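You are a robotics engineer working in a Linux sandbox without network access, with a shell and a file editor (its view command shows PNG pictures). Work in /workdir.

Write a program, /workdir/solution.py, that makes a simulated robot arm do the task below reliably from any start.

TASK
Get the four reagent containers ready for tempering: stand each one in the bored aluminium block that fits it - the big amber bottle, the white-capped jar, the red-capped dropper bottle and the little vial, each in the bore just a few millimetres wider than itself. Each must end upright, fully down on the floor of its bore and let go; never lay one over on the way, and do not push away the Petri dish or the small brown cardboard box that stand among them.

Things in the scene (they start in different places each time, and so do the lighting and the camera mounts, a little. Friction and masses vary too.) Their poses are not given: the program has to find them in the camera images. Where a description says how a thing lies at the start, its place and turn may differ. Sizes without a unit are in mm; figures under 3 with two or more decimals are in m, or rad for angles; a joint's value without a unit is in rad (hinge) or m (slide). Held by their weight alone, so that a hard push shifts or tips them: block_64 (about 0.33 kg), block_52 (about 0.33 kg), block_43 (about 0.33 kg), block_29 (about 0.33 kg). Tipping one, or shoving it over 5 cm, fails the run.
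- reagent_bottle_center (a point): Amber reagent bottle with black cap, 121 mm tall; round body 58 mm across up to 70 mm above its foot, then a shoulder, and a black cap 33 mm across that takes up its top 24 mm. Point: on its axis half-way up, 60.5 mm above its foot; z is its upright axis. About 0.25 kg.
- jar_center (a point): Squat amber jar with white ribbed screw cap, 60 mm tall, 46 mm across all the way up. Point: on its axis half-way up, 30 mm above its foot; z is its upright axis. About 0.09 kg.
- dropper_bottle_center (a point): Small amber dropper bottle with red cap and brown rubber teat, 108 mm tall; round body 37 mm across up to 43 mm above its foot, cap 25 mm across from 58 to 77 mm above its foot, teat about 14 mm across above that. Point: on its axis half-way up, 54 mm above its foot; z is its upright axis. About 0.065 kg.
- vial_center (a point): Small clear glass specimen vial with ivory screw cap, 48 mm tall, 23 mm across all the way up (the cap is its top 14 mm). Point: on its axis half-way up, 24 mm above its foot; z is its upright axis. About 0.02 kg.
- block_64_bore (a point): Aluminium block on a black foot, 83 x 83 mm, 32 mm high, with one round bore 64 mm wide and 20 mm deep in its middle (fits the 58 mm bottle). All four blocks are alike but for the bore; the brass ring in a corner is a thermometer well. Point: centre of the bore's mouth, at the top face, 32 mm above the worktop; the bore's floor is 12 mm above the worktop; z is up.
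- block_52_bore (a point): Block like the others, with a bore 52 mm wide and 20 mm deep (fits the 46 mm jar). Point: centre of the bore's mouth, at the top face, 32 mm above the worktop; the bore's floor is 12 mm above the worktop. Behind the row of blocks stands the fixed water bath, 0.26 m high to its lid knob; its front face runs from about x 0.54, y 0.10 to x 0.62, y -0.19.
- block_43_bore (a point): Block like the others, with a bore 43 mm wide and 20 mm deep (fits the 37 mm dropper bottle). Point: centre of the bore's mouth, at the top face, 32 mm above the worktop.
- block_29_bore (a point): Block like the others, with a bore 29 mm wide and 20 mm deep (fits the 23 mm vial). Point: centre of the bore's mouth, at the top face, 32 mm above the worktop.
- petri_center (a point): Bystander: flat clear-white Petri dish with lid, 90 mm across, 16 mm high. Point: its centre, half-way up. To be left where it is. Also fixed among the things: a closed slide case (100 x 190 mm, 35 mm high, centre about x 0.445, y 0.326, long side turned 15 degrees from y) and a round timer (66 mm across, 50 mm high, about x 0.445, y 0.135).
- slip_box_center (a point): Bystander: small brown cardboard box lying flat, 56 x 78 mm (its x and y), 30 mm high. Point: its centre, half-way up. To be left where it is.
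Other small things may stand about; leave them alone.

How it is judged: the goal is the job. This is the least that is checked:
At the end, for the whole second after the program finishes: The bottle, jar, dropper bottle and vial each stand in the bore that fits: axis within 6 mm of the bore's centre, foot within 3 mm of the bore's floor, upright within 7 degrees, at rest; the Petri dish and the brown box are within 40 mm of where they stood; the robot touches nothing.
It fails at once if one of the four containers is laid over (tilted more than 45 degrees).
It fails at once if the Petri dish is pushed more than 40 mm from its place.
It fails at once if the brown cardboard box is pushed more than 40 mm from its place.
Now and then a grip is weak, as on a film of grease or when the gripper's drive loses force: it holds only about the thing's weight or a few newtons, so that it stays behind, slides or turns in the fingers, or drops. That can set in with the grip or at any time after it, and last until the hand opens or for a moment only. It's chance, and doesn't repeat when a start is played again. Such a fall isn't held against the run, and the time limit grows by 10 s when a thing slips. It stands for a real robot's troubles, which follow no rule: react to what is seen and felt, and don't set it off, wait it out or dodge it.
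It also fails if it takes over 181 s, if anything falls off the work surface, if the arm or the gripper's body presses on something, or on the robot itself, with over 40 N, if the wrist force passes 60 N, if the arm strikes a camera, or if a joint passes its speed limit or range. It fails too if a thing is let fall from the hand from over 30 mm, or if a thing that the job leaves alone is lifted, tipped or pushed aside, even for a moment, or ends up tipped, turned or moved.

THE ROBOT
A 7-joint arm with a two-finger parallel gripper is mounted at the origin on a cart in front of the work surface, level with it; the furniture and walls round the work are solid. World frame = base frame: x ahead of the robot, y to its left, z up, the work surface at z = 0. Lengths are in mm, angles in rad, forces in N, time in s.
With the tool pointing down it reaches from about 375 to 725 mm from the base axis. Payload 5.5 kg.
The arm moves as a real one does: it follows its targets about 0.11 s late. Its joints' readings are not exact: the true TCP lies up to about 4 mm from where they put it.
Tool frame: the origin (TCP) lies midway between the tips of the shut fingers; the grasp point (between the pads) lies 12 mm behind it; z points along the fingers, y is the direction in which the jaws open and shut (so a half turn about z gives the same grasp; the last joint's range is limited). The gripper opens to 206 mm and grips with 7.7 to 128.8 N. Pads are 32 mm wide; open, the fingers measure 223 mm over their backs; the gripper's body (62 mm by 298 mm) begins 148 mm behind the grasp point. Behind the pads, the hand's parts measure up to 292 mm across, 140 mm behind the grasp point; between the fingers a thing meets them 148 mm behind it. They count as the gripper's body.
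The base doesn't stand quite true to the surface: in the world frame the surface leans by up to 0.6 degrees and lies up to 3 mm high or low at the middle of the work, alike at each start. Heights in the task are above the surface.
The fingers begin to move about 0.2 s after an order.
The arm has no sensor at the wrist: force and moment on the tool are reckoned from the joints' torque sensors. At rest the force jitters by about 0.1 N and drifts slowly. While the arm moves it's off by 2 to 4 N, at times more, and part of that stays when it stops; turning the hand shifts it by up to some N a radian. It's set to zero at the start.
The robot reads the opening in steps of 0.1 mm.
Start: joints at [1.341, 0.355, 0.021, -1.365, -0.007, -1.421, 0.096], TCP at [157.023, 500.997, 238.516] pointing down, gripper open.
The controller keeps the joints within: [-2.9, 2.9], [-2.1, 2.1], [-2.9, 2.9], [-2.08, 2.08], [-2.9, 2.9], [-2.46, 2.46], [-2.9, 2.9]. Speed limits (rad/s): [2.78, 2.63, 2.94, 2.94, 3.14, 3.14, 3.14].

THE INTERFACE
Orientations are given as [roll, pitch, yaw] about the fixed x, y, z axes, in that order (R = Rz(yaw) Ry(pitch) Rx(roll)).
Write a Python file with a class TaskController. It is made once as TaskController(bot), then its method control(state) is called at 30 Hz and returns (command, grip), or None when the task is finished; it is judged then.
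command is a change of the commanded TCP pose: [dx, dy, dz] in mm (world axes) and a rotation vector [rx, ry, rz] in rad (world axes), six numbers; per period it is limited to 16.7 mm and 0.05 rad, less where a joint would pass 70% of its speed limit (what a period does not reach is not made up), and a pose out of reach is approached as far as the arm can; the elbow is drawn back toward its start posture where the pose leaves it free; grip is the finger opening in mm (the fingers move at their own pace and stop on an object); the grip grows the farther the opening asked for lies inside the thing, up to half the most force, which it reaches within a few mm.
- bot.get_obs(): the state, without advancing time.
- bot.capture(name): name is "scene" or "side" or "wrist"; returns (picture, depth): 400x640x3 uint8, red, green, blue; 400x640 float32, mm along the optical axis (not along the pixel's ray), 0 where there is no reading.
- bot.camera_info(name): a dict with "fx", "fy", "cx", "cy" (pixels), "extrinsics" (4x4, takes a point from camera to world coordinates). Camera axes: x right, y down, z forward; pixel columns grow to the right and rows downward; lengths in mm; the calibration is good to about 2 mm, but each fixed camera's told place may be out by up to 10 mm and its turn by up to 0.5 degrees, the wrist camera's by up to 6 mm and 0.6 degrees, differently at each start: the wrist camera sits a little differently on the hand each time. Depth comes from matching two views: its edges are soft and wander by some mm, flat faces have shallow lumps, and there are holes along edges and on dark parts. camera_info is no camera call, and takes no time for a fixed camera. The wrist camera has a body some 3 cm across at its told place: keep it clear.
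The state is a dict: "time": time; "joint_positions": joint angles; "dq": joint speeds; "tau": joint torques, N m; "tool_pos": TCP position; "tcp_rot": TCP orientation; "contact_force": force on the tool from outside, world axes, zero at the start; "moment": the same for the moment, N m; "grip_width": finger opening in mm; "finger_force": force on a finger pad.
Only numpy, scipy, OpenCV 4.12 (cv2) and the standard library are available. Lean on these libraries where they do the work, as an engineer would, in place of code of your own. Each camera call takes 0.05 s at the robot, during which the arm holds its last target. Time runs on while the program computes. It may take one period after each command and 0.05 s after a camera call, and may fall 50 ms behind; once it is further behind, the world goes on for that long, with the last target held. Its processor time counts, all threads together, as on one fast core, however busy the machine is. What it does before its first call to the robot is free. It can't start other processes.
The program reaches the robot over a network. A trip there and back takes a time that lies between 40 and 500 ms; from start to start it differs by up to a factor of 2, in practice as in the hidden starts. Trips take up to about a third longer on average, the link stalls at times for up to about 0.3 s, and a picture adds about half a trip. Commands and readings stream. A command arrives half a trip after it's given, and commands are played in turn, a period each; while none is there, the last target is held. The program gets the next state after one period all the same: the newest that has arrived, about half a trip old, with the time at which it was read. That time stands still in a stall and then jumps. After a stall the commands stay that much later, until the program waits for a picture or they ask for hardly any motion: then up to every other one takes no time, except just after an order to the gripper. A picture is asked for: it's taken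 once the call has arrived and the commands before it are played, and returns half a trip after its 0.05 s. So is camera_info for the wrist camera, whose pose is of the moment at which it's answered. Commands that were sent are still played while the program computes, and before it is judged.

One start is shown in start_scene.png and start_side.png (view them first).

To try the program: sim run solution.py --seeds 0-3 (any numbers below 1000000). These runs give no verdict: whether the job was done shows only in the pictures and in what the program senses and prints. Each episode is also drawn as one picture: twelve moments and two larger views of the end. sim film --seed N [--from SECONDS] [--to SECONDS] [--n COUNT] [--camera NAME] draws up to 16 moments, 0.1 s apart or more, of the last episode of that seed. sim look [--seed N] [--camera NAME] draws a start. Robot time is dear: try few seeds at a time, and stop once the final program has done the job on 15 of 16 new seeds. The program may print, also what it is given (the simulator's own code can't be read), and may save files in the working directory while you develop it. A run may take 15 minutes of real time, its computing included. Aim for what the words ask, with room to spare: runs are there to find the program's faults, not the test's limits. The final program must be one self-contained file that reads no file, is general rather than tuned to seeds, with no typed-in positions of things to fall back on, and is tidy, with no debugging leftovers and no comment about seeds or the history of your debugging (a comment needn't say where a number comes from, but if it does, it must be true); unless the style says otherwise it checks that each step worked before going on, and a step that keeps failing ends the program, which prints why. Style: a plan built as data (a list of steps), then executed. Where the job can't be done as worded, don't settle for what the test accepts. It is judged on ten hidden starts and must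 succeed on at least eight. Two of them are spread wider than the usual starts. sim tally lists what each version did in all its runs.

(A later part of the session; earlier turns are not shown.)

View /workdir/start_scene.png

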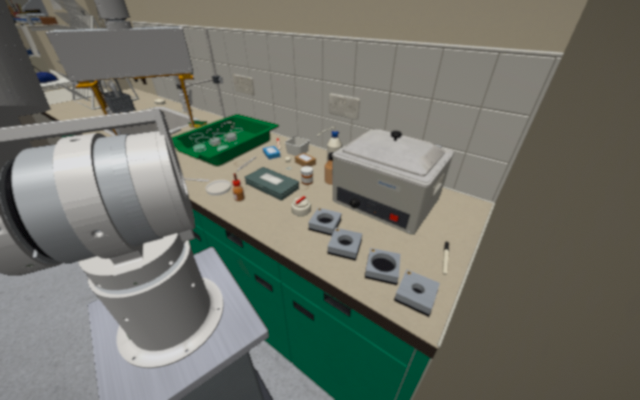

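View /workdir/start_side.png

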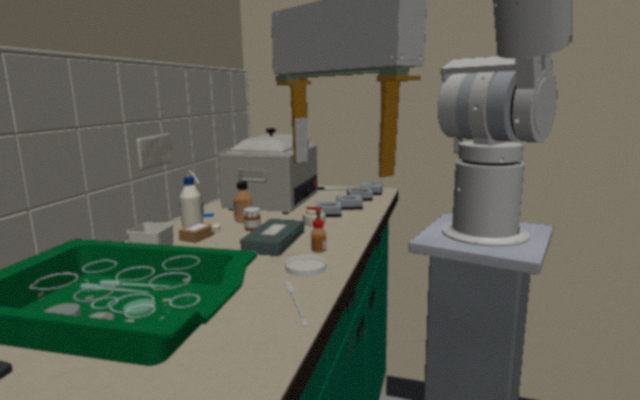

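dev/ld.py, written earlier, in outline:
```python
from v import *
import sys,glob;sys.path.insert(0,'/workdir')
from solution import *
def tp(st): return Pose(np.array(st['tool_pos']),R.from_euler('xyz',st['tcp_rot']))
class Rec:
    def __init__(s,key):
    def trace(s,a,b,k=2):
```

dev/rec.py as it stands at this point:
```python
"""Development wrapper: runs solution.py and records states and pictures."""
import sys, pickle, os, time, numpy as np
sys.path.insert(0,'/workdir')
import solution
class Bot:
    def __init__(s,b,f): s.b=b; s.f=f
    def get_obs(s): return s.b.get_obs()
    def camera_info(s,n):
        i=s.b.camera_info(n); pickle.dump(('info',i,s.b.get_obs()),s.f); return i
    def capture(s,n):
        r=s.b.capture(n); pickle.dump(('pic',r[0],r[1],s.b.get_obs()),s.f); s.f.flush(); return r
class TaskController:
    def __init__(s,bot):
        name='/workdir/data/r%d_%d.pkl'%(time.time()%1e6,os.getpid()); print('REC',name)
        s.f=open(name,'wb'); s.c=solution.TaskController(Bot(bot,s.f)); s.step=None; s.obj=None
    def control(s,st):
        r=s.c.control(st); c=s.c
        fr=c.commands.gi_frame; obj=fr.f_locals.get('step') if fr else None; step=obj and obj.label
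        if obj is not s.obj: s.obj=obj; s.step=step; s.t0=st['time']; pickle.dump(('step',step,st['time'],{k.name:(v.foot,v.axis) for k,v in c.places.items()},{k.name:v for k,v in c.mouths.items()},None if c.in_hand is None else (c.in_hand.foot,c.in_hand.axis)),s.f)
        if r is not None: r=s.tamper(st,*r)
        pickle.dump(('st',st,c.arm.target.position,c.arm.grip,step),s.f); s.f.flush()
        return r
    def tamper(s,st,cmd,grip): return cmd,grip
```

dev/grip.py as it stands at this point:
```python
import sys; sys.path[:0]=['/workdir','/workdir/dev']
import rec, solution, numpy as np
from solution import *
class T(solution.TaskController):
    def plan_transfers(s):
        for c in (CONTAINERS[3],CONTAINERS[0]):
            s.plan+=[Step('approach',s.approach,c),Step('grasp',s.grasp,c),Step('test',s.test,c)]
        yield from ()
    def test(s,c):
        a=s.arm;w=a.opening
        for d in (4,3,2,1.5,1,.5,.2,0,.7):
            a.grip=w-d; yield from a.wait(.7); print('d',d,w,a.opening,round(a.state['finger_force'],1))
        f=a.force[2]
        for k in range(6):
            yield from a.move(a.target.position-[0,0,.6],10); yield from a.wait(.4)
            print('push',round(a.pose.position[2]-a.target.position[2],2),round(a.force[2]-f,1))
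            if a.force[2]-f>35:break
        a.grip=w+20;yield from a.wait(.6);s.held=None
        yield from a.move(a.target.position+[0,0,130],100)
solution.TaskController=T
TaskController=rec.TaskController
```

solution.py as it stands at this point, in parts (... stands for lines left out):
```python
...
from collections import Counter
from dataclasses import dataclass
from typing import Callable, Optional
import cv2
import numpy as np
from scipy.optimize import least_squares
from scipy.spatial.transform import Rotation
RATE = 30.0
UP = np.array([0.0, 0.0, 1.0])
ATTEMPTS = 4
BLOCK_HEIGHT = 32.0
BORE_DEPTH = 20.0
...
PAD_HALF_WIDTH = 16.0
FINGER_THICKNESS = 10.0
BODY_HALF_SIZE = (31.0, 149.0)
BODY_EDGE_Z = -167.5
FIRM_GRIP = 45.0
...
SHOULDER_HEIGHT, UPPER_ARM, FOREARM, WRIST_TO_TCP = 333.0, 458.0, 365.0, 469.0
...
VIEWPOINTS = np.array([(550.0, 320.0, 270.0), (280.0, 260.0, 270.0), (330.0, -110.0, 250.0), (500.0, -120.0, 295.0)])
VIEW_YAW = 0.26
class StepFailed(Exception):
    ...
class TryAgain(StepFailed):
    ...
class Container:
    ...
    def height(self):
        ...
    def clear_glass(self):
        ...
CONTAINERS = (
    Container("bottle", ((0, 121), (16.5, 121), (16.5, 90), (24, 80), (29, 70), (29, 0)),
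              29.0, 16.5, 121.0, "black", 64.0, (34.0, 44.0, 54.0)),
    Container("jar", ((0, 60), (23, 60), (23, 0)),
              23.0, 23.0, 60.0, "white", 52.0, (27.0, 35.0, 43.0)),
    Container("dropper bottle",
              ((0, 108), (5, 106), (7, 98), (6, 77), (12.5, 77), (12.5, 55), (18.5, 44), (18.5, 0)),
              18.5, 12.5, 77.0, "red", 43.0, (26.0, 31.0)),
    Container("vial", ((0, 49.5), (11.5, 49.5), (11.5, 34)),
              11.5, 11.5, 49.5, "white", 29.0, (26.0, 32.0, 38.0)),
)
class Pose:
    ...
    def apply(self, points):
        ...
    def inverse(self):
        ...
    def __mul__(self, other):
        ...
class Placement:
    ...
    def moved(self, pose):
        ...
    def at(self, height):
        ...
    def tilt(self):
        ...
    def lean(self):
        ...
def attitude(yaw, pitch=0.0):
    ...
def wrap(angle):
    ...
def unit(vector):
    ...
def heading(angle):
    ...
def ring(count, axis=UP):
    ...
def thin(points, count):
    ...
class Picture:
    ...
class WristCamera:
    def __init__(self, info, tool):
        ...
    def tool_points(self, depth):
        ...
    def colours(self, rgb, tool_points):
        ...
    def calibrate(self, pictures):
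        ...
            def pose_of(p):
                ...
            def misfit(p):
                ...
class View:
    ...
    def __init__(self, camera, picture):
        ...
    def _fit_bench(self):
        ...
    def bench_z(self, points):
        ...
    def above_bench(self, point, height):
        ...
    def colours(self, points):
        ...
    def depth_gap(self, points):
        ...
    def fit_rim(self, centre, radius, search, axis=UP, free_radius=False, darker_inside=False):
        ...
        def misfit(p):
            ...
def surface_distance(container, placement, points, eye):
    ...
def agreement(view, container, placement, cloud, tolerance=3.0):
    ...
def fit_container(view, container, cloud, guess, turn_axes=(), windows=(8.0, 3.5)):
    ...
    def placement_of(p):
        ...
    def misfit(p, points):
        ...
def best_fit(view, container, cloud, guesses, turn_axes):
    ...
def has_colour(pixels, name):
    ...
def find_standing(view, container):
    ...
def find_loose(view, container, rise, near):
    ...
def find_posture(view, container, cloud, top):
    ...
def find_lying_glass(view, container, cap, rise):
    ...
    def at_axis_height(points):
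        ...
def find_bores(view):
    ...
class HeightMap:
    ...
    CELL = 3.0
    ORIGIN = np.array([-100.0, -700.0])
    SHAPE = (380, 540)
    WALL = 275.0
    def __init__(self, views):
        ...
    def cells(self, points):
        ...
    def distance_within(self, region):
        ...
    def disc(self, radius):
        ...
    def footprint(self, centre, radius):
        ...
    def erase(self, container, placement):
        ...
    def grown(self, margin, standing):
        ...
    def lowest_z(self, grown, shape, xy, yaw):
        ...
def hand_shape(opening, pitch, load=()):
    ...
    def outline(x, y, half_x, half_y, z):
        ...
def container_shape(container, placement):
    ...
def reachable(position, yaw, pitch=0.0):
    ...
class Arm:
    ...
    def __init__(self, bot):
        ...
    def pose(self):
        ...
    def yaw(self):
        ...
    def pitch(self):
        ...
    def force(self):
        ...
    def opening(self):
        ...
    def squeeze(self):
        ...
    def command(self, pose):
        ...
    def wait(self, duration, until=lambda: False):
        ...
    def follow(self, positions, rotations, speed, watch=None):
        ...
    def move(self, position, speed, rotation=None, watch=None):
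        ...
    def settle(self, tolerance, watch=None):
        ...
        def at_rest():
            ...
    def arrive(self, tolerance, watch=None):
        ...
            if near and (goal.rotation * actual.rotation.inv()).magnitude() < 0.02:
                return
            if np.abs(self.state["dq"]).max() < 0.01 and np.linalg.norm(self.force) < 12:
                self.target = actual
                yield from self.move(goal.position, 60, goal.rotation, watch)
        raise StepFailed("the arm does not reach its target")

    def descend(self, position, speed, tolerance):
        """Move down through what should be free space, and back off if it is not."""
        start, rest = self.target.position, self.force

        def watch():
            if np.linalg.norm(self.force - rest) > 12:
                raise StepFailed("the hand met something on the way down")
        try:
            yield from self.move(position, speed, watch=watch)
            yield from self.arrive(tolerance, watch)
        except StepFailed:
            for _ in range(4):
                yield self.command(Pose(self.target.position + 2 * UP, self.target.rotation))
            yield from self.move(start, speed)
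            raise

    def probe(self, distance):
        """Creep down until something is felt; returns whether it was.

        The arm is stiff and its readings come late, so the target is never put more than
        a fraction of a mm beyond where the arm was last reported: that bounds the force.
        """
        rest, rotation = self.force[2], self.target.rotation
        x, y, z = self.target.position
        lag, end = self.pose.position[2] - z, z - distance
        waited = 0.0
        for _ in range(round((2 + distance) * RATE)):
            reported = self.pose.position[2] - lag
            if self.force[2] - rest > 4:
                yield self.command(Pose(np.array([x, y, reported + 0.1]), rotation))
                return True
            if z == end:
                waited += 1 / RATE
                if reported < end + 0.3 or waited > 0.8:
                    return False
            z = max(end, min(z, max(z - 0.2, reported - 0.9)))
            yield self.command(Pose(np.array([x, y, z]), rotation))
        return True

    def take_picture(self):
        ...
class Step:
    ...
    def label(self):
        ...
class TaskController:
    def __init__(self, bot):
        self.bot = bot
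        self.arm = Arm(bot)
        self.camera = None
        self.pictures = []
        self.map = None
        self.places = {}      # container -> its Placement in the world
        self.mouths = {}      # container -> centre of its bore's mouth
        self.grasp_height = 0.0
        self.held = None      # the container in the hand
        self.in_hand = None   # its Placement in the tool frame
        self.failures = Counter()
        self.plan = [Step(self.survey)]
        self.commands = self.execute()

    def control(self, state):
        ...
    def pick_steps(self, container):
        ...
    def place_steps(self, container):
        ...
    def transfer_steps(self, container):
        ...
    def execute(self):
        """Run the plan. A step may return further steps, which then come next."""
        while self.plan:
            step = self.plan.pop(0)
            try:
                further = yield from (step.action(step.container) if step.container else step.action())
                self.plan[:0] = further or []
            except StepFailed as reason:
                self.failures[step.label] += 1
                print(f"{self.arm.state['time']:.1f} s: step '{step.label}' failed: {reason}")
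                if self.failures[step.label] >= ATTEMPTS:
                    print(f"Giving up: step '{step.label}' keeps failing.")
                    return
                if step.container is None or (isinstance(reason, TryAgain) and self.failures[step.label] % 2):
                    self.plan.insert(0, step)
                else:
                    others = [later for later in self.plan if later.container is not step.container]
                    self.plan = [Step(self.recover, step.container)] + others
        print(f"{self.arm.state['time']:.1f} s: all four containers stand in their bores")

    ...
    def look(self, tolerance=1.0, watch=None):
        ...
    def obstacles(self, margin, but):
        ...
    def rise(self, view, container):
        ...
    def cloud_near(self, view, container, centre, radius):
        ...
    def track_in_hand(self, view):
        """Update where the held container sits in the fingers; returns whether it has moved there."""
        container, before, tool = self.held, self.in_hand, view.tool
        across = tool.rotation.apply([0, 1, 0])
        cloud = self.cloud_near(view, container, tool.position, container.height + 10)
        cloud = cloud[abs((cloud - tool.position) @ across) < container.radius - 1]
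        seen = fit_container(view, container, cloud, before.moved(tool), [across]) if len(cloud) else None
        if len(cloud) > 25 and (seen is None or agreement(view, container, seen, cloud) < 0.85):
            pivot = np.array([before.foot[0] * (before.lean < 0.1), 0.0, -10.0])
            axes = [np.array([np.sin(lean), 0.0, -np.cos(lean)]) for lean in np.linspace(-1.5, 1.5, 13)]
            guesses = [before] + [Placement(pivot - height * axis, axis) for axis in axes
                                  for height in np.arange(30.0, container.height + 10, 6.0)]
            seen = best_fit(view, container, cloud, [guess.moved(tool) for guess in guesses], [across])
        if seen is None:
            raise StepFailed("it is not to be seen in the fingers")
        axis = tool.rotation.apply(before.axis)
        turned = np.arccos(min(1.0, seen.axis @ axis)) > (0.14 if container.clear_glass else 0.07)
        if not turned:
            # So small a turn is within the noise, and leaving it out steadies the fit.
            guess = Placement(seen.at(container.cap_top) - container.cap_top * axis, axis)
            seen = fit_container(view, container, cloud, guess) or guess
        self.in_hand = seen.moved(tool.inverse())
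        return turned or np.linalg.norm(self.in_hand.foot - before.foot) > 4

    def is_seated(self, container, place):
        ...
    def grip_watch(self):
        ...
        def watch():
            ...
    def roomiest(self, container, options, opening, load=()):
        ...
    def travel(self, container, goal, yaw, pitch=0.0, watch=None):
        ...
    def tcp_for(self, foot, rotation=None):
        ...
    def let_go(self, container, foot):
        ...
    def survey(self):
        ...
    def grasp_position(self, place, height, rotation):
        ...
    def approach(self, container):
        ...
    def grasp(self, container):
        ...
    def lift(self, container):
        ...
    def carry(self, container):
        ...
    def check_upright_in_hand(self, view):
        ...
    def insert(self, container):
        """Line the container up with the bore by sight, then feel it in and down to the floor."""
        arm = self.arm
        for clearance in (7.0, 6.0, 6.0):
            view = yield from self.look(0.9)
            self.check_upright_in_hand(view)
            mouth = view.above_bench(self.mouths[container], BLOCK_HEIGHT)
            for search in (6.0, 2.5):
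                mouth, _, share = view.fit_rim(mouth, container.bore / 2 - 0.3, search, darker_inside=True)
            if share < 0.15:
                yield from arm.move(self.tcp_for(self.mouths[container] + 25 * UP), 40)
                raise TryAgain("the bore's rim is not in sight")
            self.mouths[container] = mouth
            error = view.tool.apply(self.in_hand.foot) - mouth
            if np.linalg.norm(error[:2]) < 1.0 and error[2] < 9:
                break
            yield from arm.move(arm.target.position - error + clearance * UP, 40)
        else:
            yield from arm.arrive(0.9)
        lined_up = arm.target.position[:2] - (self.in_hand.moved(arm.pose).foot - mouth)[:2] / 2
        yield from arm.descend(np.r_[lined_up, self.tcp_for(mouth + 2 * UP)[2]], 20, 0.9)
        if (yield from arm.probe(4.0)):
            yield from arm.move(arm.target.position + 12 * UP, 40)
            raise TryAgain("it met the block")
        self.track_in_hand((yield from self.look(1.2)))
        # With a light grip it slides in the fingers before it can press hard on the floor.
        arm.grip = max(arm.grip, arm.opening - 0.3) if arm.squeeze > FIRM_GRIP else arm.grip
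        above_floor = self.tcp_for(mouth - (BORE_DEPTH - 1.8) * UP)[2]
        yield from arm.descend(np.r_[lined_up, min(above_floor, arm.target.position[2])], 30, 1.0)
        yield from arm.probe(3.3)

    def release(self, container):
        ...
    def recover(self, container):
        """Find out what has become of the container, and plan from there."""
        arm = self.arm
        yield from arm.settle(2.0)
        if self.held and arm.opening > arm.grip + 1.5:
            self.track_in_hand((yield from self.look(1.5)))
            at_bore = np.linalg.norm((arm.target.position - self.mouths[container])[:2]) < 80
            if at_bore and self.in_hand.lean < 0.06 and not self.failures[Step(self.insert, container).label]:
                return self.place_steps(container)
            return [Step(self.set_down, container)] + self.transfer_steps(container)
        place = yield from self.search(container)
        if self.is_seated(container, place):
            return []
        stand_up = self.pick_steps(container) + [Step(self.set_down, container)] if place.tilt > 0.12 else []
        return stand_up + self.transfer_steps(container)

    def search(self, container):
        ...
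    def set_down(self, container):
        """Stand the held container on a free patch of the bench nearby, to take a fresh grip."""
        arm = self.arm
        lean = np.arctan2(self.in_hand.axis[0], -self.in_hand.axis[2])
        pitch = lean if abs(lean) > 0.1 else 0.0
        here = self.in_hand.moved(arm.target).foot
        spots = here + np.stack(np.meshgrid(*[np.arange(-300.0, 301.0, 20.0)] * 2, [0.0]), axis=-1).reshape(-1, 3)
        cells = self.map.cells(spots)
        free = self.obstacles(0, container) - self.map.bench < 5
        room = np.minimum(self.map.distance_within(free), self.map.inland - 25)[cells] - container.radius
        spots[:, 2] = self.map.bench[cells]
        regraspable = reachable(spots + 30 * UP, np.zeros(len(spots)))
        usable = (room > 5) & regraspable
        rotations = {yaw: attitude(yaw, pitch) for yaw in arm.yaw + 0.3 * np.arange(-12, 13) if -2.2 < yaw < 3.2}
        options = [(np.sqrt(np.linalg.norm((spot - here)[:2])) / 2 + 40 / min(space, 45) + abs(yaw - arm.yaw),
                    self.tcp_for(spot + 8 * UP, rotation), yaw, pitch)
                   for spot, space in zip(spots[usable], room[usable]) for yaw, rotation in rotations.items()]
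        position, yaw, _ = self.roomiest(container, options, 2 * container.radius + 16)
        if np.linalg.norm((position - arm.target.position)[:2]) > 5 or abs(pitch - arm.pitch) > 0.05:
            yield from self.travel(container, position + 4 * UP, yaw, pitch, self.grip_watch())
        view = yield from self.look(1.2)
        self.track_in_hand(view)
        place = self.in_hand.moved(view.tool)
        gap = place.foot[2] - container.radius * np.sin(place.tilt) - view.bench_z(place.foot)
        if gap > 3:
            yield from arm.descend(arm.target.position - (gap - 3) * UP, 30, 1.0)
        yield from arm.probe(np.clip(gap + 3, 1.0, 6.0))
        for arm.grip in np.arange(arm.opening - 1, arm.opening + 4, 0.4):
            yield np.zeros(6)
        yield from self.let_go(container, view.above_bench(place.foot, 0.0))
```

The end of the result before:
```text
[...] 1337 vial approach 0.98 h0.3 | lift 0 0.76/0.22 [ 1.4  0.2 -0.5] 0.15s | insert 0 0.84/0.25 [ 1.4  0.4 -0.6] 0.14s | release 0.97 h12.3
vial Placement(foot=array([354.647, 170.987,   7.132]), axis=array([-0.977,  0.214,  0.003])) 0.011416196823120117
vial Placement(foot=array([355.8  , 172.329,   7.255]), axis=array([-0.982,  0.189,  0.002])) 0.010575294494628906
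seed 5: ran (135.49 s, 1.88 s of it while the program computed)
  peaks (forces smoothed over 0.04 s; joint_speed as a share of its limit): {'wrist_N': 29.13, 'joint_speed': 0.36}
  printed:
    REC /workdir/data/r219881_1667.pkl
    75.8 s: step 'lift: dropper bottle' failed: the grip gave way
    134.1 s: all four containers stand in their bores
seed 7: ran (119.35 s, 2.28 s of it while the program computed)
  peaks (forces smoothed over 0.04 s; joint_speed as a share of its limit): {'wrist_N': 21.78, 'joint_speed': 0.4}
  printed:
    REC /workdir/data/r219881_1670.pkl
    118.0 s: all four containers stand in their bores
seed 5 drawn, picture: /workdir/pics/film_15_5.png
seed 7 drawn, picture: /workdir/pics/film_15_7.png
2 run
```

```bash
cd /workdir; cat > dev/sum.py <<'E'
from ld import *
for key in sys.argv[1:]:
    r=Rec(key);print(key)
    S=r.steps
    for a,b in zip(S,S[1:]):
        L=[s for s in r.st if a[1]<=s[0]['time']<b[1]]
        if L:print('  %-26s %.1f +%.1f F%.0f'%(a[0],a[1],b[1]-a[1],max(np.linalg.norm(s[0]['contact_force']) for s in L)),'z %.0f-%.0f'%(min(s[1][2] for s in L),max(s[1][2] for s in L)),L[-1][1].round(),np.degrees(L[-1][0]['tcp_rot']).round(),'pics',sum(p[1] is a for p in r.pst))
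E
python3 dev/sum.py 1667; cat > dev/t9.py <<'E'
from ld import *
r=Rec('1667');r.trace(74.5,78.5,3)
F=np.array([np.linalg.norm(s[0]['contact_force']) for s in r.st]);t=r.st[F.argmax()][0]['time'];r.trace(t-7,t+.8,3)
E
python3 dev/t9.py
```

View /workdir/pics/film_15_5.png

```text
1667
  survey                     0.0 +10.3 F7 z 238-295 [ 500. -120.  295.] [-180.   -0.   15.] pics 4
  approach: vial             10.3 +4.8 F6 z 73-295 [610. 277.  73.] [180.  -0. -50.] pics 1
  grasp: vial                15.1 +3.3 F6 z 24-73 [611. 272.  24.] [180.  -0. -50.] pics 0
  lift: vial                 18.3 +1.1 F4 z 24-34 [611. 272.  34.] [-180.   -0.  -50.] pics 1
  carry: vial                19.4 +7.2 F6 z 34-86 [ 522. -201.   67.] [-180.    0. -113.] pics 0
  insert: vial               26.6 +9.5 F7 z 31-67 [ 523. -202.   31.] [ 180.   -0. -113.] pics 3
  release: vial              36.1 +1.9 F18 z 31-85 [ 523. -202.   85.] [ 180.   -0. -113.] pics 1
  approach: bottle           38.0 +5.8 F7 z 85-143 [563. 351. 143.] [180.  -0.  35.] pics 1
  grasp: bottle              43.8 +4.6 F3 z 32-143 [564. 350.  32.] [-180.   -0.   35.] pics 0
  lift: bottle               48.4 +1.2 F5 z 32-42 [564. 350.  42.] [-180.   -0.   35.] pics 1
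  carry: bottle              49.6 +6.6 F6 z 42-99 [ 408. -140.   78.] [180.  -0.  35.] pics 0
  insert: bottle             56.2 +8.5 F6 z 43-78 [ 407. -141.   44.] [180.  -0.  35.] pics 3
  release: bottle            64.7 +2.5 F27 z 44-157 [ 407. -141.  157.] [-180.   -0.   35.] pics 1
  approach: dropper bottle   67.2 +4.1 F5 z 132-157 [278. 355. 132.] [180.  -0.  34.] pics 1
  grasp: dropper bottle      71.3 +3.9 F4 z 23-132 [277. 349.  23.] [-180.   -0.   34.] pics 0
  lift: dropper bottle       75.2 +0.6 F3 z 23-33 [277. 349.  33.] [180.   0.  34.] pics 0
  recover: dropper bottle    75.8 +0.7 F4 z 33-33 [277. 349.  33.] [-180.   -0.   34.] pics 1
  set down: dropper bottle   76.5 +6.4 F33 z 25-134 [277. 349. 134.] [180.  -0.  34.] pics 1
  approach: dropper bottle   82.9 +1.1 F3 z 130-134 [277. 350. 130.] [-180.   -0.   34.] pics 1
  grasp: dropper bottle      84.0 +4.3 F4 z 23-130 [277. 350.  23.] [180.  -0.  34.] pics 0
  lift: dropper bottle       88.2 +1.2 F4 z 23-33 [277. 350.  33.] [-180.   -0.   34.] pics 1
  carry: dropper bottle      89.4 +6.0 F4 z 33-72 [ 512. -100.   69.] [-180.   -0.   25.] pics 0
  insert: dropper bottle     95.4 +9.8 F9 z 33-69 [ 513. -101.   33.] [180.  -0.  25.] pics 3
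  release: dropper bottle    105.2 +2.5 F17 z 33-144 [ 513. -101.  144.] [-180.   -0.   25.] pics 1
  approach: jar              107.7 +4.4 F5 z 84-144 [490. 486.  84.] [180.  -0.  36.] pics 1
  grasp: jar                 112.2 +3.3 F4 z 25-84 [490. 485.  25.] [180.   0.  36.] pics 0
  lift: jar                  115.4 +1.1 F4 z 25-35 [490. 485.  35.] [-180.   -0.   36.] pics 1
  carry: jar                 116.5 +6.3 F5 z 35-91 [429.  14.  71.] [180.  -0.  36.] pics 0
  insert: jar                122.8 +8.8 F4 z 34-71 [429.  13.  35.] [-180.   -0.   36.] pics 3
  release: jar               131.6 +2.0 F26 z 35-97 [429.  13.  97.] [-180.   -0.   36.] pics 1
74.53 [277.3 349.4  23.4] [-0.6 -0.7  0.2] [2.2 0.2 0.8] g 37.0 63.0 0.0 grasp: dropper bottle
74.64 [277.3 349.4  23.4] [-0.9 -1.3 -0.2] [2.2 0.  0.5] g 31.0 63.0 0.0 grasp: dropper bottle
74.73 [277.3 349.4  23.4] [-0.9 -1.2 -0.3] [2.  0.1 0.3] g 25.0 63.0 0.0 grasp: dropper bottle
74.83 [277.3 349.4  23.4] [-0.3 -0.3  0. ] [ 2.1 -0.5  0.4] g 19.0 52.6 0.0 grasp: dropper bottle
74.93 [277.3 349.4  23.4] [0.2 0.4 0.3] [ 2.4 -1.1  0.8] g 17.0 39.4 0.5 grasp: dropper bottle
75.04 [277.3 349.4  23.4] [0.3 0.6 0.3] [ 1.9 -0.2 -0.5] g 17.0 36.3 64.4 grasp: dropper bottle
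75.13 [277.3 349.4  23.4] [0.3 0.7 0.3] [ 1.9 -0.3  0.1] g 17.0 36.3 64.4 grasp: dropper bottle
75.23 [277.3 349.4  23.4] [0.4 0.8 0.4] [ 2.  -0.2 -0.7] g 17.0 36.3 64.4 lift: dropper bottle
75.34 [277.3 349.4  23.6] [0.5 0.9 0.2] [ 1.8 -0.  -0.7] g 17.0 36.3 64.4 lift: dropper bottle
75.44 [277.3 349.4  24.7] [ 0.6  1.  -0.9] [ 1.9 -0.  -0.9] g 17.0 36.3 64.4 lift: dropper bottle
75.53 [277.3 349.4  26.9] [ 0.6  1.1 -3.1] [ 1.7  0.2 -0.9] g 17.0 36.3 64.4 lift: dropper bottle
75.63 [277.3 349.4  29.8] [ 0.8  1.3 -5.8] [ 2.1  0.7 -1.1] g 17.0 36.3 64.4 lift: dropper bottle
75.73 [277.3 349.4  32.1] [ 0.3  0.5 -7.5] [ 2.2  0.5 -1.5] g 17.0 36.3 64.4 lift: dropper bottle
75.83 [277.3 349.4  32.6] [-0.4 -0.7 -7.1] [ 2.1  0.4 -1.8] g 17.0 36.5 7.5 recover: dropper bottle
75.93 [277.3 349.4  32.6] [-0.5 -0.9 -4.6] [ 2.5  0.6 -2. ] g 17.0 36.0 64.4 recover: dropper bottle
76.03 [277.3 349.4  32.6] [ 0.   0.  -1.3] [ 2.6 -0.1 -1.8] g 17.0 36.0 64.4 recover: dropper bottle
76.13 [277.3 349.4  32.6] [0.5 0.8 0.3] [ 2.7 -0.4 -2.1] g 17.0 36.0 64.4 recover: dropper bottle
76.24 [277.3 349.4  32.6] [0.2 0.6 0.5] [ 2.7 -0.5 -2.3] g 17.0 36.0 64.4 recover: dropper bottle
76.34 [277.3 349.4  32.6] [0.1 0.4 0.5] [ 2.8 -0.5 -2.2] g 17.0 36.0 64.4 recover: dropper bottle
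76.43 [277.3 349.4  32.6] [0.1 0.3 0.6] [ 2.6 -0.4 -2.2] g 17.0 36.0 64.4 recover: dropper bottle
76.92 [277.3 349.4  32.6] [0.5 0.9 1.3] [ 2.4 -0.5 -2.1] g 17.0 36.0 64.4 set down: dropper bottle
77.03 [277.3 349.4  32.6] [0.5 0.9 1.3] [ 2.4 -0.5 -2.2] g 17.0 36.0 64.4 set down: dropper bottle
77.12 [277.3 349.4  32.6] [0.4 0.9 1.3] [ 2.2 -0.6 -2.3] g 17.0 36.0 64.4 set down: dropper bottle
77.22 [277.3 349.4  32.6] [0.3 0.8 1.1] [ 2.2 -0.6 -2.1] g 17.0 36.0 64.4 set down: dropper bottle
77.65 [277.3 349.4  32.6] [0.1 0.3 0.5] [ 2.5  0.2 -1.8] g 17.0 36.0 64.4 set down: dropper bottle
77.75 [277.3 349.4  32.3] [0.1 0.3 0.7] [ 2.5  0.2 -2. ] g 17.0 36.0 64.4 set down: dropper bottle
77.85 [277.3 349.4  31.3] [0.1 0.3 1.8] [ 2.6  0.2 -1.9] g 17.0 36.0 64.4 set down: dropper bottle
77.95 [277.3 349.4  30. ] [-0.   0.3  3. ] [ 2.7  0.4 -1.7] g 17.0 36.0 64.4 set down: dropper bottle
78.04 [277.3 349.4  29.5] [-0.2 -0.1  3.2] [ 2.6  0.5 -1.4] g 17.0 36.0 64.4 set down: dropper bottle
78.15 [277.3 349.4  29.5] [-0.6 -0.7  2.3] [ 3.2  0.4 -0.9] g 17.0 36.0 64.4 set down: dropper bottle
78.26 [277.3 349.4  29.5] [-0.6 -0.5  1.2] [ 2.9 -0.1 -0.7] g 17.0 36.0 64.4 set down: dropper bottle
78.35 [277.3 349.4  29.5] [-0.   0.3  0.7] [ 2.2 -0.2 -0.6] g 17.0 36.0 64.4 set down: dropper bottle
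78.45 [277.3 349.4  29.5] [0.2 0.6 0.7] [ 1.8 -0.4 -0.5] g 17.0 36.0 64.4 set down: dropper bottle
73.43 [277.3 349.4  51.8] [ 0.   0.2 25.8] [ 2.6 -1.6  0.8] g 63.0 63.0 0.0 grasp: dropper bottle
73.53 [277.3 349.4  43. ] [ 0.2  0.5 25.8] [ 2.5 -1.7  1.3] g 63.0 63.0 0.0 grasp: dropper bottle
73.64 [277.3 349.4  35.2] [ 0.2  0.5 24. ] [ 1.2 -0.4  1. ] g 63.0 63.0 0.0 grasp: dropper bottle
73.74 [277.3 349.4  29.3] [ 0.1  0.4 21. ] [ 1.5 -0.1  1. ] g 63.0 63.0 0.0 grasp: dropper bottle
73.83 [277.3 349.4  25.5] [ 0.   0.2 16.8] [1.9 0.1 1. ] g 63.0 63.0 0.0 grasp: dropper bottle
73.93 [277.3 349.4  23.9] [-0.1  0.  10.7] [ 1.3 -0.7  0.2] g 63.0 63.0 0.0 grasp: dropper bottle
74.04 [277.3 349.4  23.4] [-0.2 -0.2  4.9] [ 1.6  0.4 -0.3] g 63.0 63.0 0.0 grasp: dropper bottle
74.13 [277.3 349.4  23.4] [-0.1 -0.1  1.9] [2.4 0.3 0.1] g 63.0 63.0 0.0 grasp: dropper bottle
74.23 [277.3 349.4  23.4] [0.1 0.2 0.7] [ 2.5 -0.5  0.8] g 63.0 63.0 0.0 grasp: dropper bottle
74.33 [277.3 349.4  23.4] [-0.   0.1  0.5] [ 2.4 -0.5  0.9] g 63.0 63.0 0.0 grasp: dropper bottle
74.44 [277.3 349.4  23.4] [-0.3 -0.3  0.4] [ 2.2 -0.3  0.8] g 43.0 63.0 0.0 grasp: dropper bottle
74.53 [277.3 349.4  23.4] [-0.6 -0.7  0.2] [2.2 0.2 0.8] g 37.0 63.0 0.0 grasp: dropper bottle
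74.64 [277.3 349.4  23.4] [-0.9 -1.3 -0.2] [2.2 0.  0.5] g 31.0 63.0 0.0 grasp: dropper bottle
74.73 [277.3 349.4  23.4] [-0.9 -1.2 -0.3] [2.  0.1 0.3] g 25.0 63.0 0.0 grasp: dropper bottle
74.83 [277.3 349.4  23.4] [-0.3 -0.3  0. ] [ 2.1 -0.5  0.4] g 19.0 52.6 0.0 grasp: dropper bottle
74.93 [277.3 349.4  23.4] [0.2 0.4 0.3] [ 2.4 -1.1  0.8] g 17.0 39.4 0.5 grasp: dropper bottle
75.04 [277.3 349.4  23.4] [0.3 0.6 0.3] [ 1.9 -0.2 -0.5] g 17.0 36.3 64.4 grasp: dropper bottle
75.13 [277.3 349.4  23.4] [0.3 0.7 0.3] [ 1.9 -0.3  0.1] g 17.0 36.3 64.4 grasp: dropper bottle
75.23 [277.3 349.4  23.4] [0.4 0.8 0.4] [ 2.  -0.2 -0.7] g 17.0 36.3 64.4 lift: dropper bottle
75.34 [277.3 349.4  23.6] [0.5 0.9 0.2] [ 1.8 -0.  -0.7] g 17.0 36.3 64.4 lift: dropper bottle
75.44 [277.3 349.4  24.7] [ 0.6  1.  -0.9] [ 1.9 -0.  -0.9] g 17.0 36.3 64.4 lift: dropper bottle
75.53 [277.3 349.4  26.9] [ 0.6  1.1 -3.1] [ 1.7  0.2 -0.9] g 17.0 36.3 64.4 lift: dropper bottle
75.63 [277.3 349.4  29.8] [ 0.8  1.3 -5.8] [ 2.1  0.7 -1.1] g 17.0 36.3 64.4 lift: dropper bottle
75.73 [277.3 349.4  32.1] [ 0.3  0.5 -7.5] [ 2.2  0.5 -1.5] g 17.0 36.3 64.4 lift: dropper bottle
75.83 [277.3 349.4  32.6] [-0.4 -0.7 -7.1] [ 2.1  0.4 -1.8] g 17.0 36.5 7.5 recover: dropper bottle
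75.93 [277.3 349.4  32.6] [-0.5 -0.9 -4.6] [ 2.5  0.6 -2. ] g 17.0 36.0 64.4 recover: dropper bottle
76.03 [277.3 349.4  32.6] [ 0.   0.  -1.3] [ 2.6 -0.1 -1.8] g 17.0 36.0 64.4 recover: dropper bottle
76.13 [277.3 349.4  32.6] [0.5 0.8 0.3] [ 2.7 -0.4 -2.1] g 17.0 36.0 64.4 recover: dropper bottle
76.24 [277.3 349.4  32.6] [0.2 0.6 0.5] [ 2.7 -0.5 -2.3] g 17.0 36.0 64.4 recover: dropper bottle
76.34 [277.3 349.4  32.6] [0.1 0.4 0.5] [ 2.8 -0.5 -2.2] g 17.0 36.0 64.4 recover: dropper bottle
76.43 [277.3 349.4  32.6] [0.1 0.3 0.6] [ 2.6 -0.4 -2.2] g 17.0 36.0 64.4 recover: dropper bottle
76.92 [277.3 349.4  32.6] [0.5 0.9 1.3] [ 2.4 -0.5 -2.1] g 17.0 36.0 64.4 set down: dropper bottle
77.03 [277.3 349.4  32.6] [0.5 0.9 1.3] [ 2.4 -0.5 -2.2] g 17.0 36.0 64.4 set down: dropper bottle
77.12 [277.3 349.4  32.6] [0.4 0.9 1.3] [ 2.2 -0.6 -2.3] g 17.0 36.0 64.4 set down: dropper bottle
77.22 [277.3 349.4  32.6] [0.3 0.8 1.1] [ 2.2 -0.6 -2.1] g 17.0 36.0 64.4 set down: dropper bottle
77.65 [277.3 349.4  32.6] [0.1 0.3 0.5] [ 2.5  0.2 -1.8] g 17.0 36.0 64.4 set down: dropper bottle
77.75 [277.3 349.4  32.3] [0.1 0.3 0.7] [ 2.5  0.2 -2. ] g 17.0 36.0 64.4 set down: dropper bottle
77.85 [277.3 349.4  31.3] [0.1 0.3 1.8] [ 2.6  0.2 -1.9] g 17.0 36.0 64.4 set down: dropper bottle
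77.95 [277.3 349.4  30. ] [-0.   0.3  3. ] [ 2.7  0.4 -1.7] g 17.0 36.0 64.4 set down: dropper bottle
78.04 [277.3 349.4  29.5] [-0.2 -0.1  3.2] [ 2.6  0.5 -1.4] g 17.0 36.0 64.4 set down: dropper bottle
78.15 [277.3 349.4  29.5] [-0.6 -0.7  2.3] [ 3.2  0.4 -0.9] g 17.0 36.0 64.4 set down: dropper bottle
78.26 [277.3 349.4  29.5] [-0.6 -0.5  1.2] [ 2.9 -0.1 -0.7] g 17.0 36.0 64.4 set down: dropper bottle
78.35 [277.3 349.4  29.5] [-0.   0.3  0.7] [ 2.2 -0.2 -0.6] g 17.0 36.0 64.4 set down: dropper bottle
78.45 [277.3 349.4  29.5] [0.2 0.6 0.7] [ 1.8 -0.4 -0.5] g 17.0 36.0 64.4 set down: dropper bottle
78.51 [277.3 349.4  29.5] [0.3 0.7 0.7] [ 1.9 -0.5 -0.6] g 17.0 36.0 64.4 set down: dropper bottle
78.66 [277.3 349.4  29.5] [0.4 0.8 0.8] [ 1.8 -0.6 -0.7] g 17.0 36.0 64.4 set down: dropper bottle
78.75 [277.3 349.4  29.5] [0.5 0.9 0.8] [ 1.8 -0.6 -0.8] g 17.0 36.0 64.4 set down: dropper bottle
78.85 [277.3 349.4  29.5] [0.4 0.9 0.8] [ 1.9 -0.5 -1. ] g 17.0 36.0 64.4 set down: dropper bottle
78.95 [277.3 349.4  29.5] [0.4 0.8 0.7] [ 1.9 -0.5 -0.9] g 17.0 36.0 64.4 set down: dropper bottle
79.04 [277.3 349.4  28.9] [0.3 0.5 1.1] [ 1.9 -0.6 -0.8] g 17.0 36.0 64.4 set down: dropper bottle
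79.16 [277.3 349.4  28.3] [0.2 0.4 1.5] [ 2.  -0.5 -0.7] g 17.0 36.0 64.4 set down: dropper bottle
79.26 [277.3 349.4  28.3] [0.1 0.3 1.5] [ 2.  -0.5 -0.6] g 17.0 36.0 64.4 set down: dropper bottle
79.35 [277.3 349.4  28.1] [0.2 0.4 1.5] [ 2.  -0.4 -0.4] g 17.0 36.0 64.4 set down: dropper bottle
79.46 [277.3 349.4  27.6] [0.4 0.8 1.5] [ 2.1 -0.4 -0.1] g 17.0 36.0 64.4 set down: dropper bottle
79.55 [277.3 349.4  27.2] [0.3 0.6 1.5] [ 2.2 -0.7 -0.1] g 17.0 36.0 64.4 set down: dropper bottle
79.65 [277.3 349.4  27. ] [0.4 0.7 1.5] [ 2.2 -0.6  0.1] g 17.0 36.0 64.4 set down: dropper bottle
79.75 [277.3 349.4  26.7] [0.5 0.9 1.5] [ 2.  -0.3 -0.1] g 17.0 36.0 64.4 set down: dropper bottle
79.85 [277.3 349.4  26.3] [0.5 0.9 1.5] [ 2.1 -0.1  0.4] g 17.0 36.0 64.4 set down: dropper bottle
79.95 [277.3 349.4  25.9] [0.2 0.6 1.5] [ 1.9 -0.2  0.7] g 17.0 36.0 64.4 set down: dropper bottle
80.05 [277.3 349.4  25.6] [0.2 0.4 1.5] [2.1 0.  0.8] g 17.0 36.0 64.4 set down: dropper bottle
80.15 [277.3 349.4  25.2] [0.2 0.4 1.5] [2.2 0.  0.8] g 17.0 36.0 64.4 set down: dropper bottle
80.25 [277.3 349.4  26.1] [0.2 0.4 0.5] [-0.1 -0.5 21.5] g 35.4 36.0 64.4 set down: dropper bottle
80.36 [277.3 349.4  26.1] [0.3 0.4 0.4] [-2.3 -2.1 30.5] g 36.6 36.0 64.4 set down: dropper bottle
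80.45 [277.3 349.4  26.1] [0.3 0.4 0.4] [-1.6 -0.6 28.2] g 37.8 36.0 64.4 set down: dropper bottle
80.56 [277.3 349.4  26.1] [0.2 0.4 0.4] [ 0.4  0.6 22.1] g 39.0 36.0 64.4 set down: dropper bottle
80.66 [277.3 349.4  26.1] [0.2 0.4 0.5] [ 1.6  1.7 17.7] g 53.0 36.2 36.8 set down: dropper bottle
80.75 [277.3 349.4  26.1] [0.1 0.3 0.4] [2.9 0.3 3.5] g 53.0 36.6 1.0 set down: dropper bottle
80.85 [277.3 349.4  26.1] [0.  0.2 0.3] [ 2.2 -0.1  1.7] g 53.0 37.6 0.0 set down: dropper bottle
80.96 [277.3 349.4  26.1] [-0.1 -0.   0.1] [ 2.2 -0.3  1.6] g 53.0 38.8 0.0 set down: dropper bottle
81.05 [277.3 349.4  26.1] [-0.1 -0.1  0.1] [ 2.2 -0.1  1.7] g 53.0 43.8 0.0 set down: dropper bottle
81.16 [277.3 349.4  26.2] [-0.1 -0.1  0.1] [ 2.2 -0.3  1.7] g 53.0 52.0 0.0 set down: dropper bottle
```

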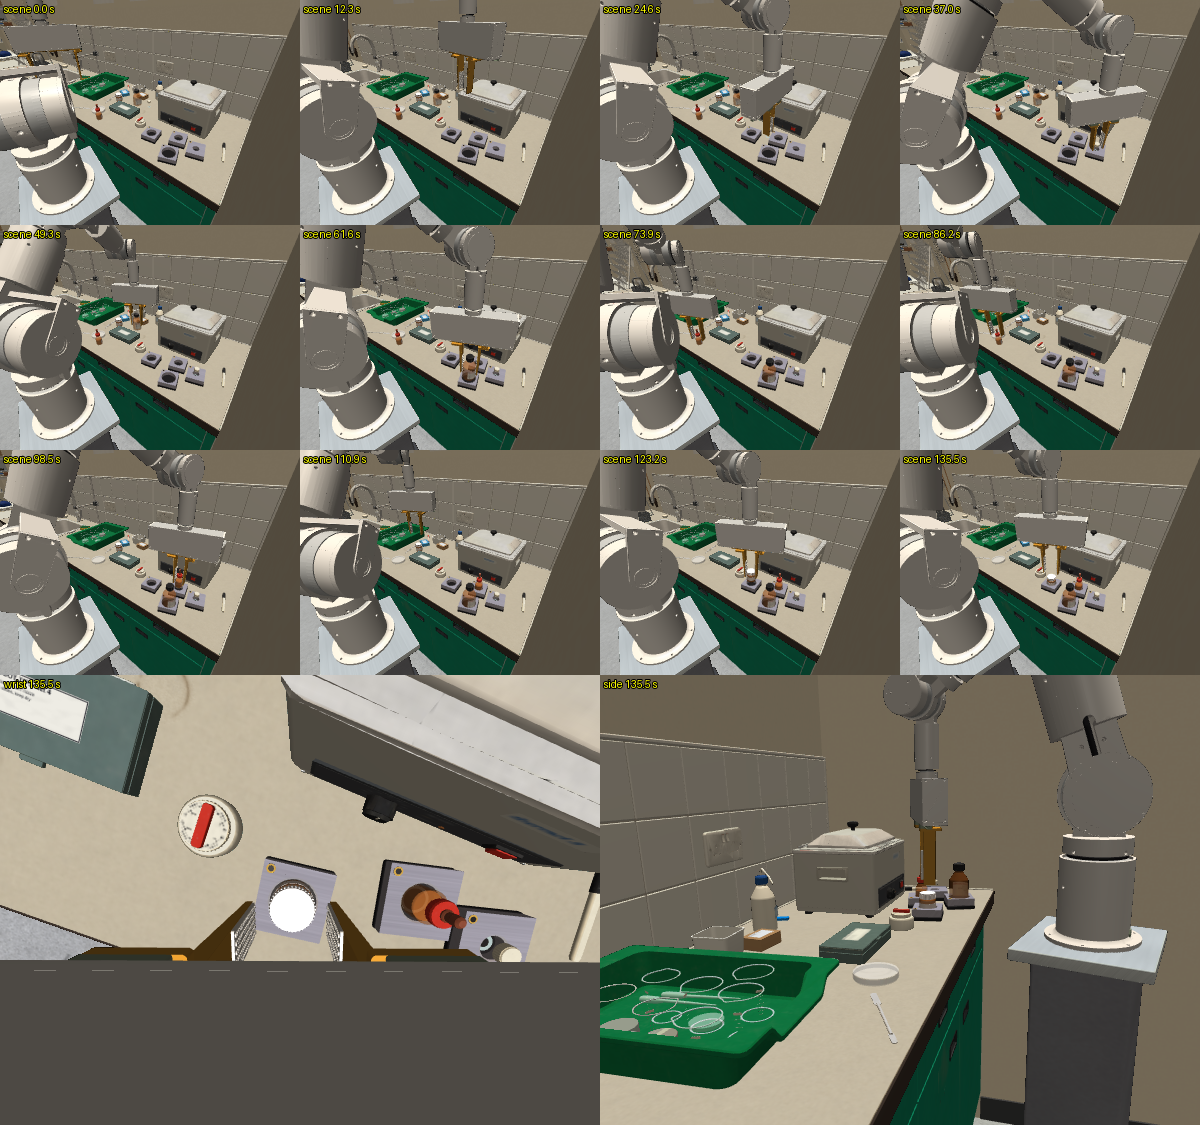

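```bash
cd /workdir; python3 - <<'E'
s=open('solution.py').read()
def rep(a,b):
    global s
    assert s.count(a)==1,a
    s=s.replace(a,b)
rep("""        above_floor = self.tcp_for(mouth - (BORE_DEPTH - 1.8) * UP)[2]
        yield from arm.descend(np.r_[lined_up, min(above_floor, arm.target.position[2])], 30, 1.0)
        yield from arm.probe(3.3)
""","""        at_floor = self.tcp_for(mouth - (BORE_DEPTH - 0.8) * UP)[2]
        yield from arm.descend(np.r_[lined_up, min(at_floor, arm.target.position[2])], 25, 1.0, limit=25)
""")
rep("def descend(self, position, speed, tolerance):","def descend(self, position, speed, tolerance, limit=12):")
rep("self.force - rest) > 12:","self.force - rest) > limit:")
rep("then feel it in and down to the floor","feel it past the rim, and lower it to the floor")
rep("""        if gap > 3:
            yield from arm.descend(arm.target.position - (gap - 3) * UP, 30, 1.0)
        yield from arm.probe(np.clip(gap + 3, 1.0, 6.0))
""","""        doubt = 3.0 if pitch else 0.7
        if gap > 1 + doubt:
            yield from arm.descend(arm.target.position - (gap - 1 - doubt) * UP, 30, 1.0)
        yield from arm.probe(np.clip(gap - 1 + doubt, 0.0, 2 * doubt))
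""")
rep("reported + 0.1]","reported + 0.3]")
rep("""            self.track_in_hand((yield from self.look(1.5)))
            at_bore = np.linalg.norm((arm.target.position - self.mouths[container])[:2]) < 80
            if at_bore and self.in_hand.lean < 0.06 and not self.failures[Step(self.insert, container).label]:
""","""            moved = self.track_in_hand((yield from self.look(1.5)))
            secure = not moved and arm.squeeze > FIRM_GRIP
            at_bore = np.linalg.norm((arm.target.position - self.mouths[container])[:2]) < 80
            if self.failed.action == self.carry and self.in_hand.lean < 0.06 and (secure or at_bore):
""")
rep("""        self.failures = Counter()
""","""        self.failed = None    # the step that failed last
        self.failures = Counter()
""")
rep("""                self.failures[step.label] += 1
""","""                self.failed = step
                self.failures[step.label] += 1
""")
rep("""        if len(cloud) > 25 and (seen is None or agreement(view, container, seen, cloud) < 0.85):""","""        enough = 0.7 if container.clear_glass else 0.85
        if len(cloud) > 25 and (seen is None or agreement(view, container, seen, cloud) < enough):""")
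open('solution.py','w').write(s)
E
cat > dev/fault.py <<'E'
"""Development only: opens the fingers behind the program's back."""
import sys; sys.path[:0]=['/workdir','/workdir/dev']
import rec, solution, numpy as np
def make(faults):
    # fault: (container, step, trigger(controller,t), periods, hide)
    names={f[0] for f in faults}
    class T(rec.TaskController):
        def __init__(s,bot):
            super().__init__(bot); s.todo=list(faults); s.n=0; s.hide=None; s.hide_until=-1
        def control(s,st):
            s.c.plan=[p for p in s.c.plan if p.container is None or p.container.name in names]
            if st['time']<s.hide_until: st=dict(st,grip_width=s.hide[0],finger_force=s.hide[1])
            return super().control(st)
        def tamper(s,st,cmd,grip):
            for f in s.todo:
                if s.step==f'{f[1]}: {f[0]}' and f[2](s.c,st['time']-s.t0):
                    s.todo.remove(f); s.n=f[3]; s.w=st['grip_width']+2.5; print('FAULT',f[:2],round(st['time'],1),s.c.arm.target.position.round())
                    if f[4]: s.hide=(st['grip_width'],st['finger_force']); s.hide_until=st['time']+f[3]/30+.75
                    break
            if s.n>0: s.n-=1; grip=s.w
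            return cmd,grip
    return T
E
cat > dev/f1.py <<'E'
import sys; sys.path[:0]=['/workdir/dev']
from fault import make
y=lambda c:c.arm.target.position[1]
TaskController=make([('bottle','lift',lambda c,t:True,14,True),('jar','carry',lambda c,t:y(c)<230,14,False),('dropper bottle','carry',lambda c,t:y(c)<260,14,False)])
E
cat > dev/f2.py <<'E'
import sys; sys.path[:0]=['/workdir/dev']
from fault import make
y=lambda c:c.arm.target.position[1]
TaskController=make([('vial','carry',lambda c,t:y(c)<230,14,False),('bottle','carry',lambda c,t:y(c)<60,14,False),('jar','insert',lambda c,t:t>1.0,10,True)])
E
sim run dev/f1.py --seeds 2 & sim run dev/f2.py --seeds 3; wait
```

```text
seed 3: ran (35.05 s, 4.67 s of it while the program computed)
  peaks (forces smoothed over 0.04 s; joint_speed as a share of its limit): {'wrist_N': 9.71, 'joint_speed': 0.36}
  printed:
    REC /workdir/data/r220159_1764.pkl
    FAULT ('bottle', 'carry') 26.6 [463.  55.  97.]
    27.0 s: step 'carry: bottle' failed: the grip gave way
    28.0 s: step 'set down: bottle' failed: there is no clear path
    29.6 s: step 'set down: bottle' failed: there is no clear path
    31.2 s: step 'set down: bottle' failed: there is no clear path
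    32.8 s: step 'set down: bottle' failed: there is no clear path
    Giving up: step 'set down: bottle' keeps failing.
seed 3 drawn, picture: /workdir/pics/film_16_3.png
1 run
seed 2: ran (134.63 s, 2.78 s of it while the program computed)
  peaks (forces smoothed over 0.04 s; joint_speed as a share of its limit): {'wrist_N': 8.35, 'joint_speed': 0.37}
  printed:
    REC /workdir/data/r220159_1767.pkl
    FAULT ('jar', 'carry') 21.3 [487. 228. 106.]
    21.8 s: step 'carry: jar' failed: the grip gave way
    FAULT ('bottle', 'lift') 56.3 [650. 214.  31.]
    57.6 s: step 'lift: bottle' failed: it moved in the fingers
    FAULT ('dropper bottle', 'carry') 101.8 [355. 259.  76.]
    102.2 s: step 'carry: dropper bottle' failed: the grip gave way
    133.3 s: all four containers stand in their bores
seed 2 drawn, picture: /workdir/pics/film_17_2.png
1 run
```

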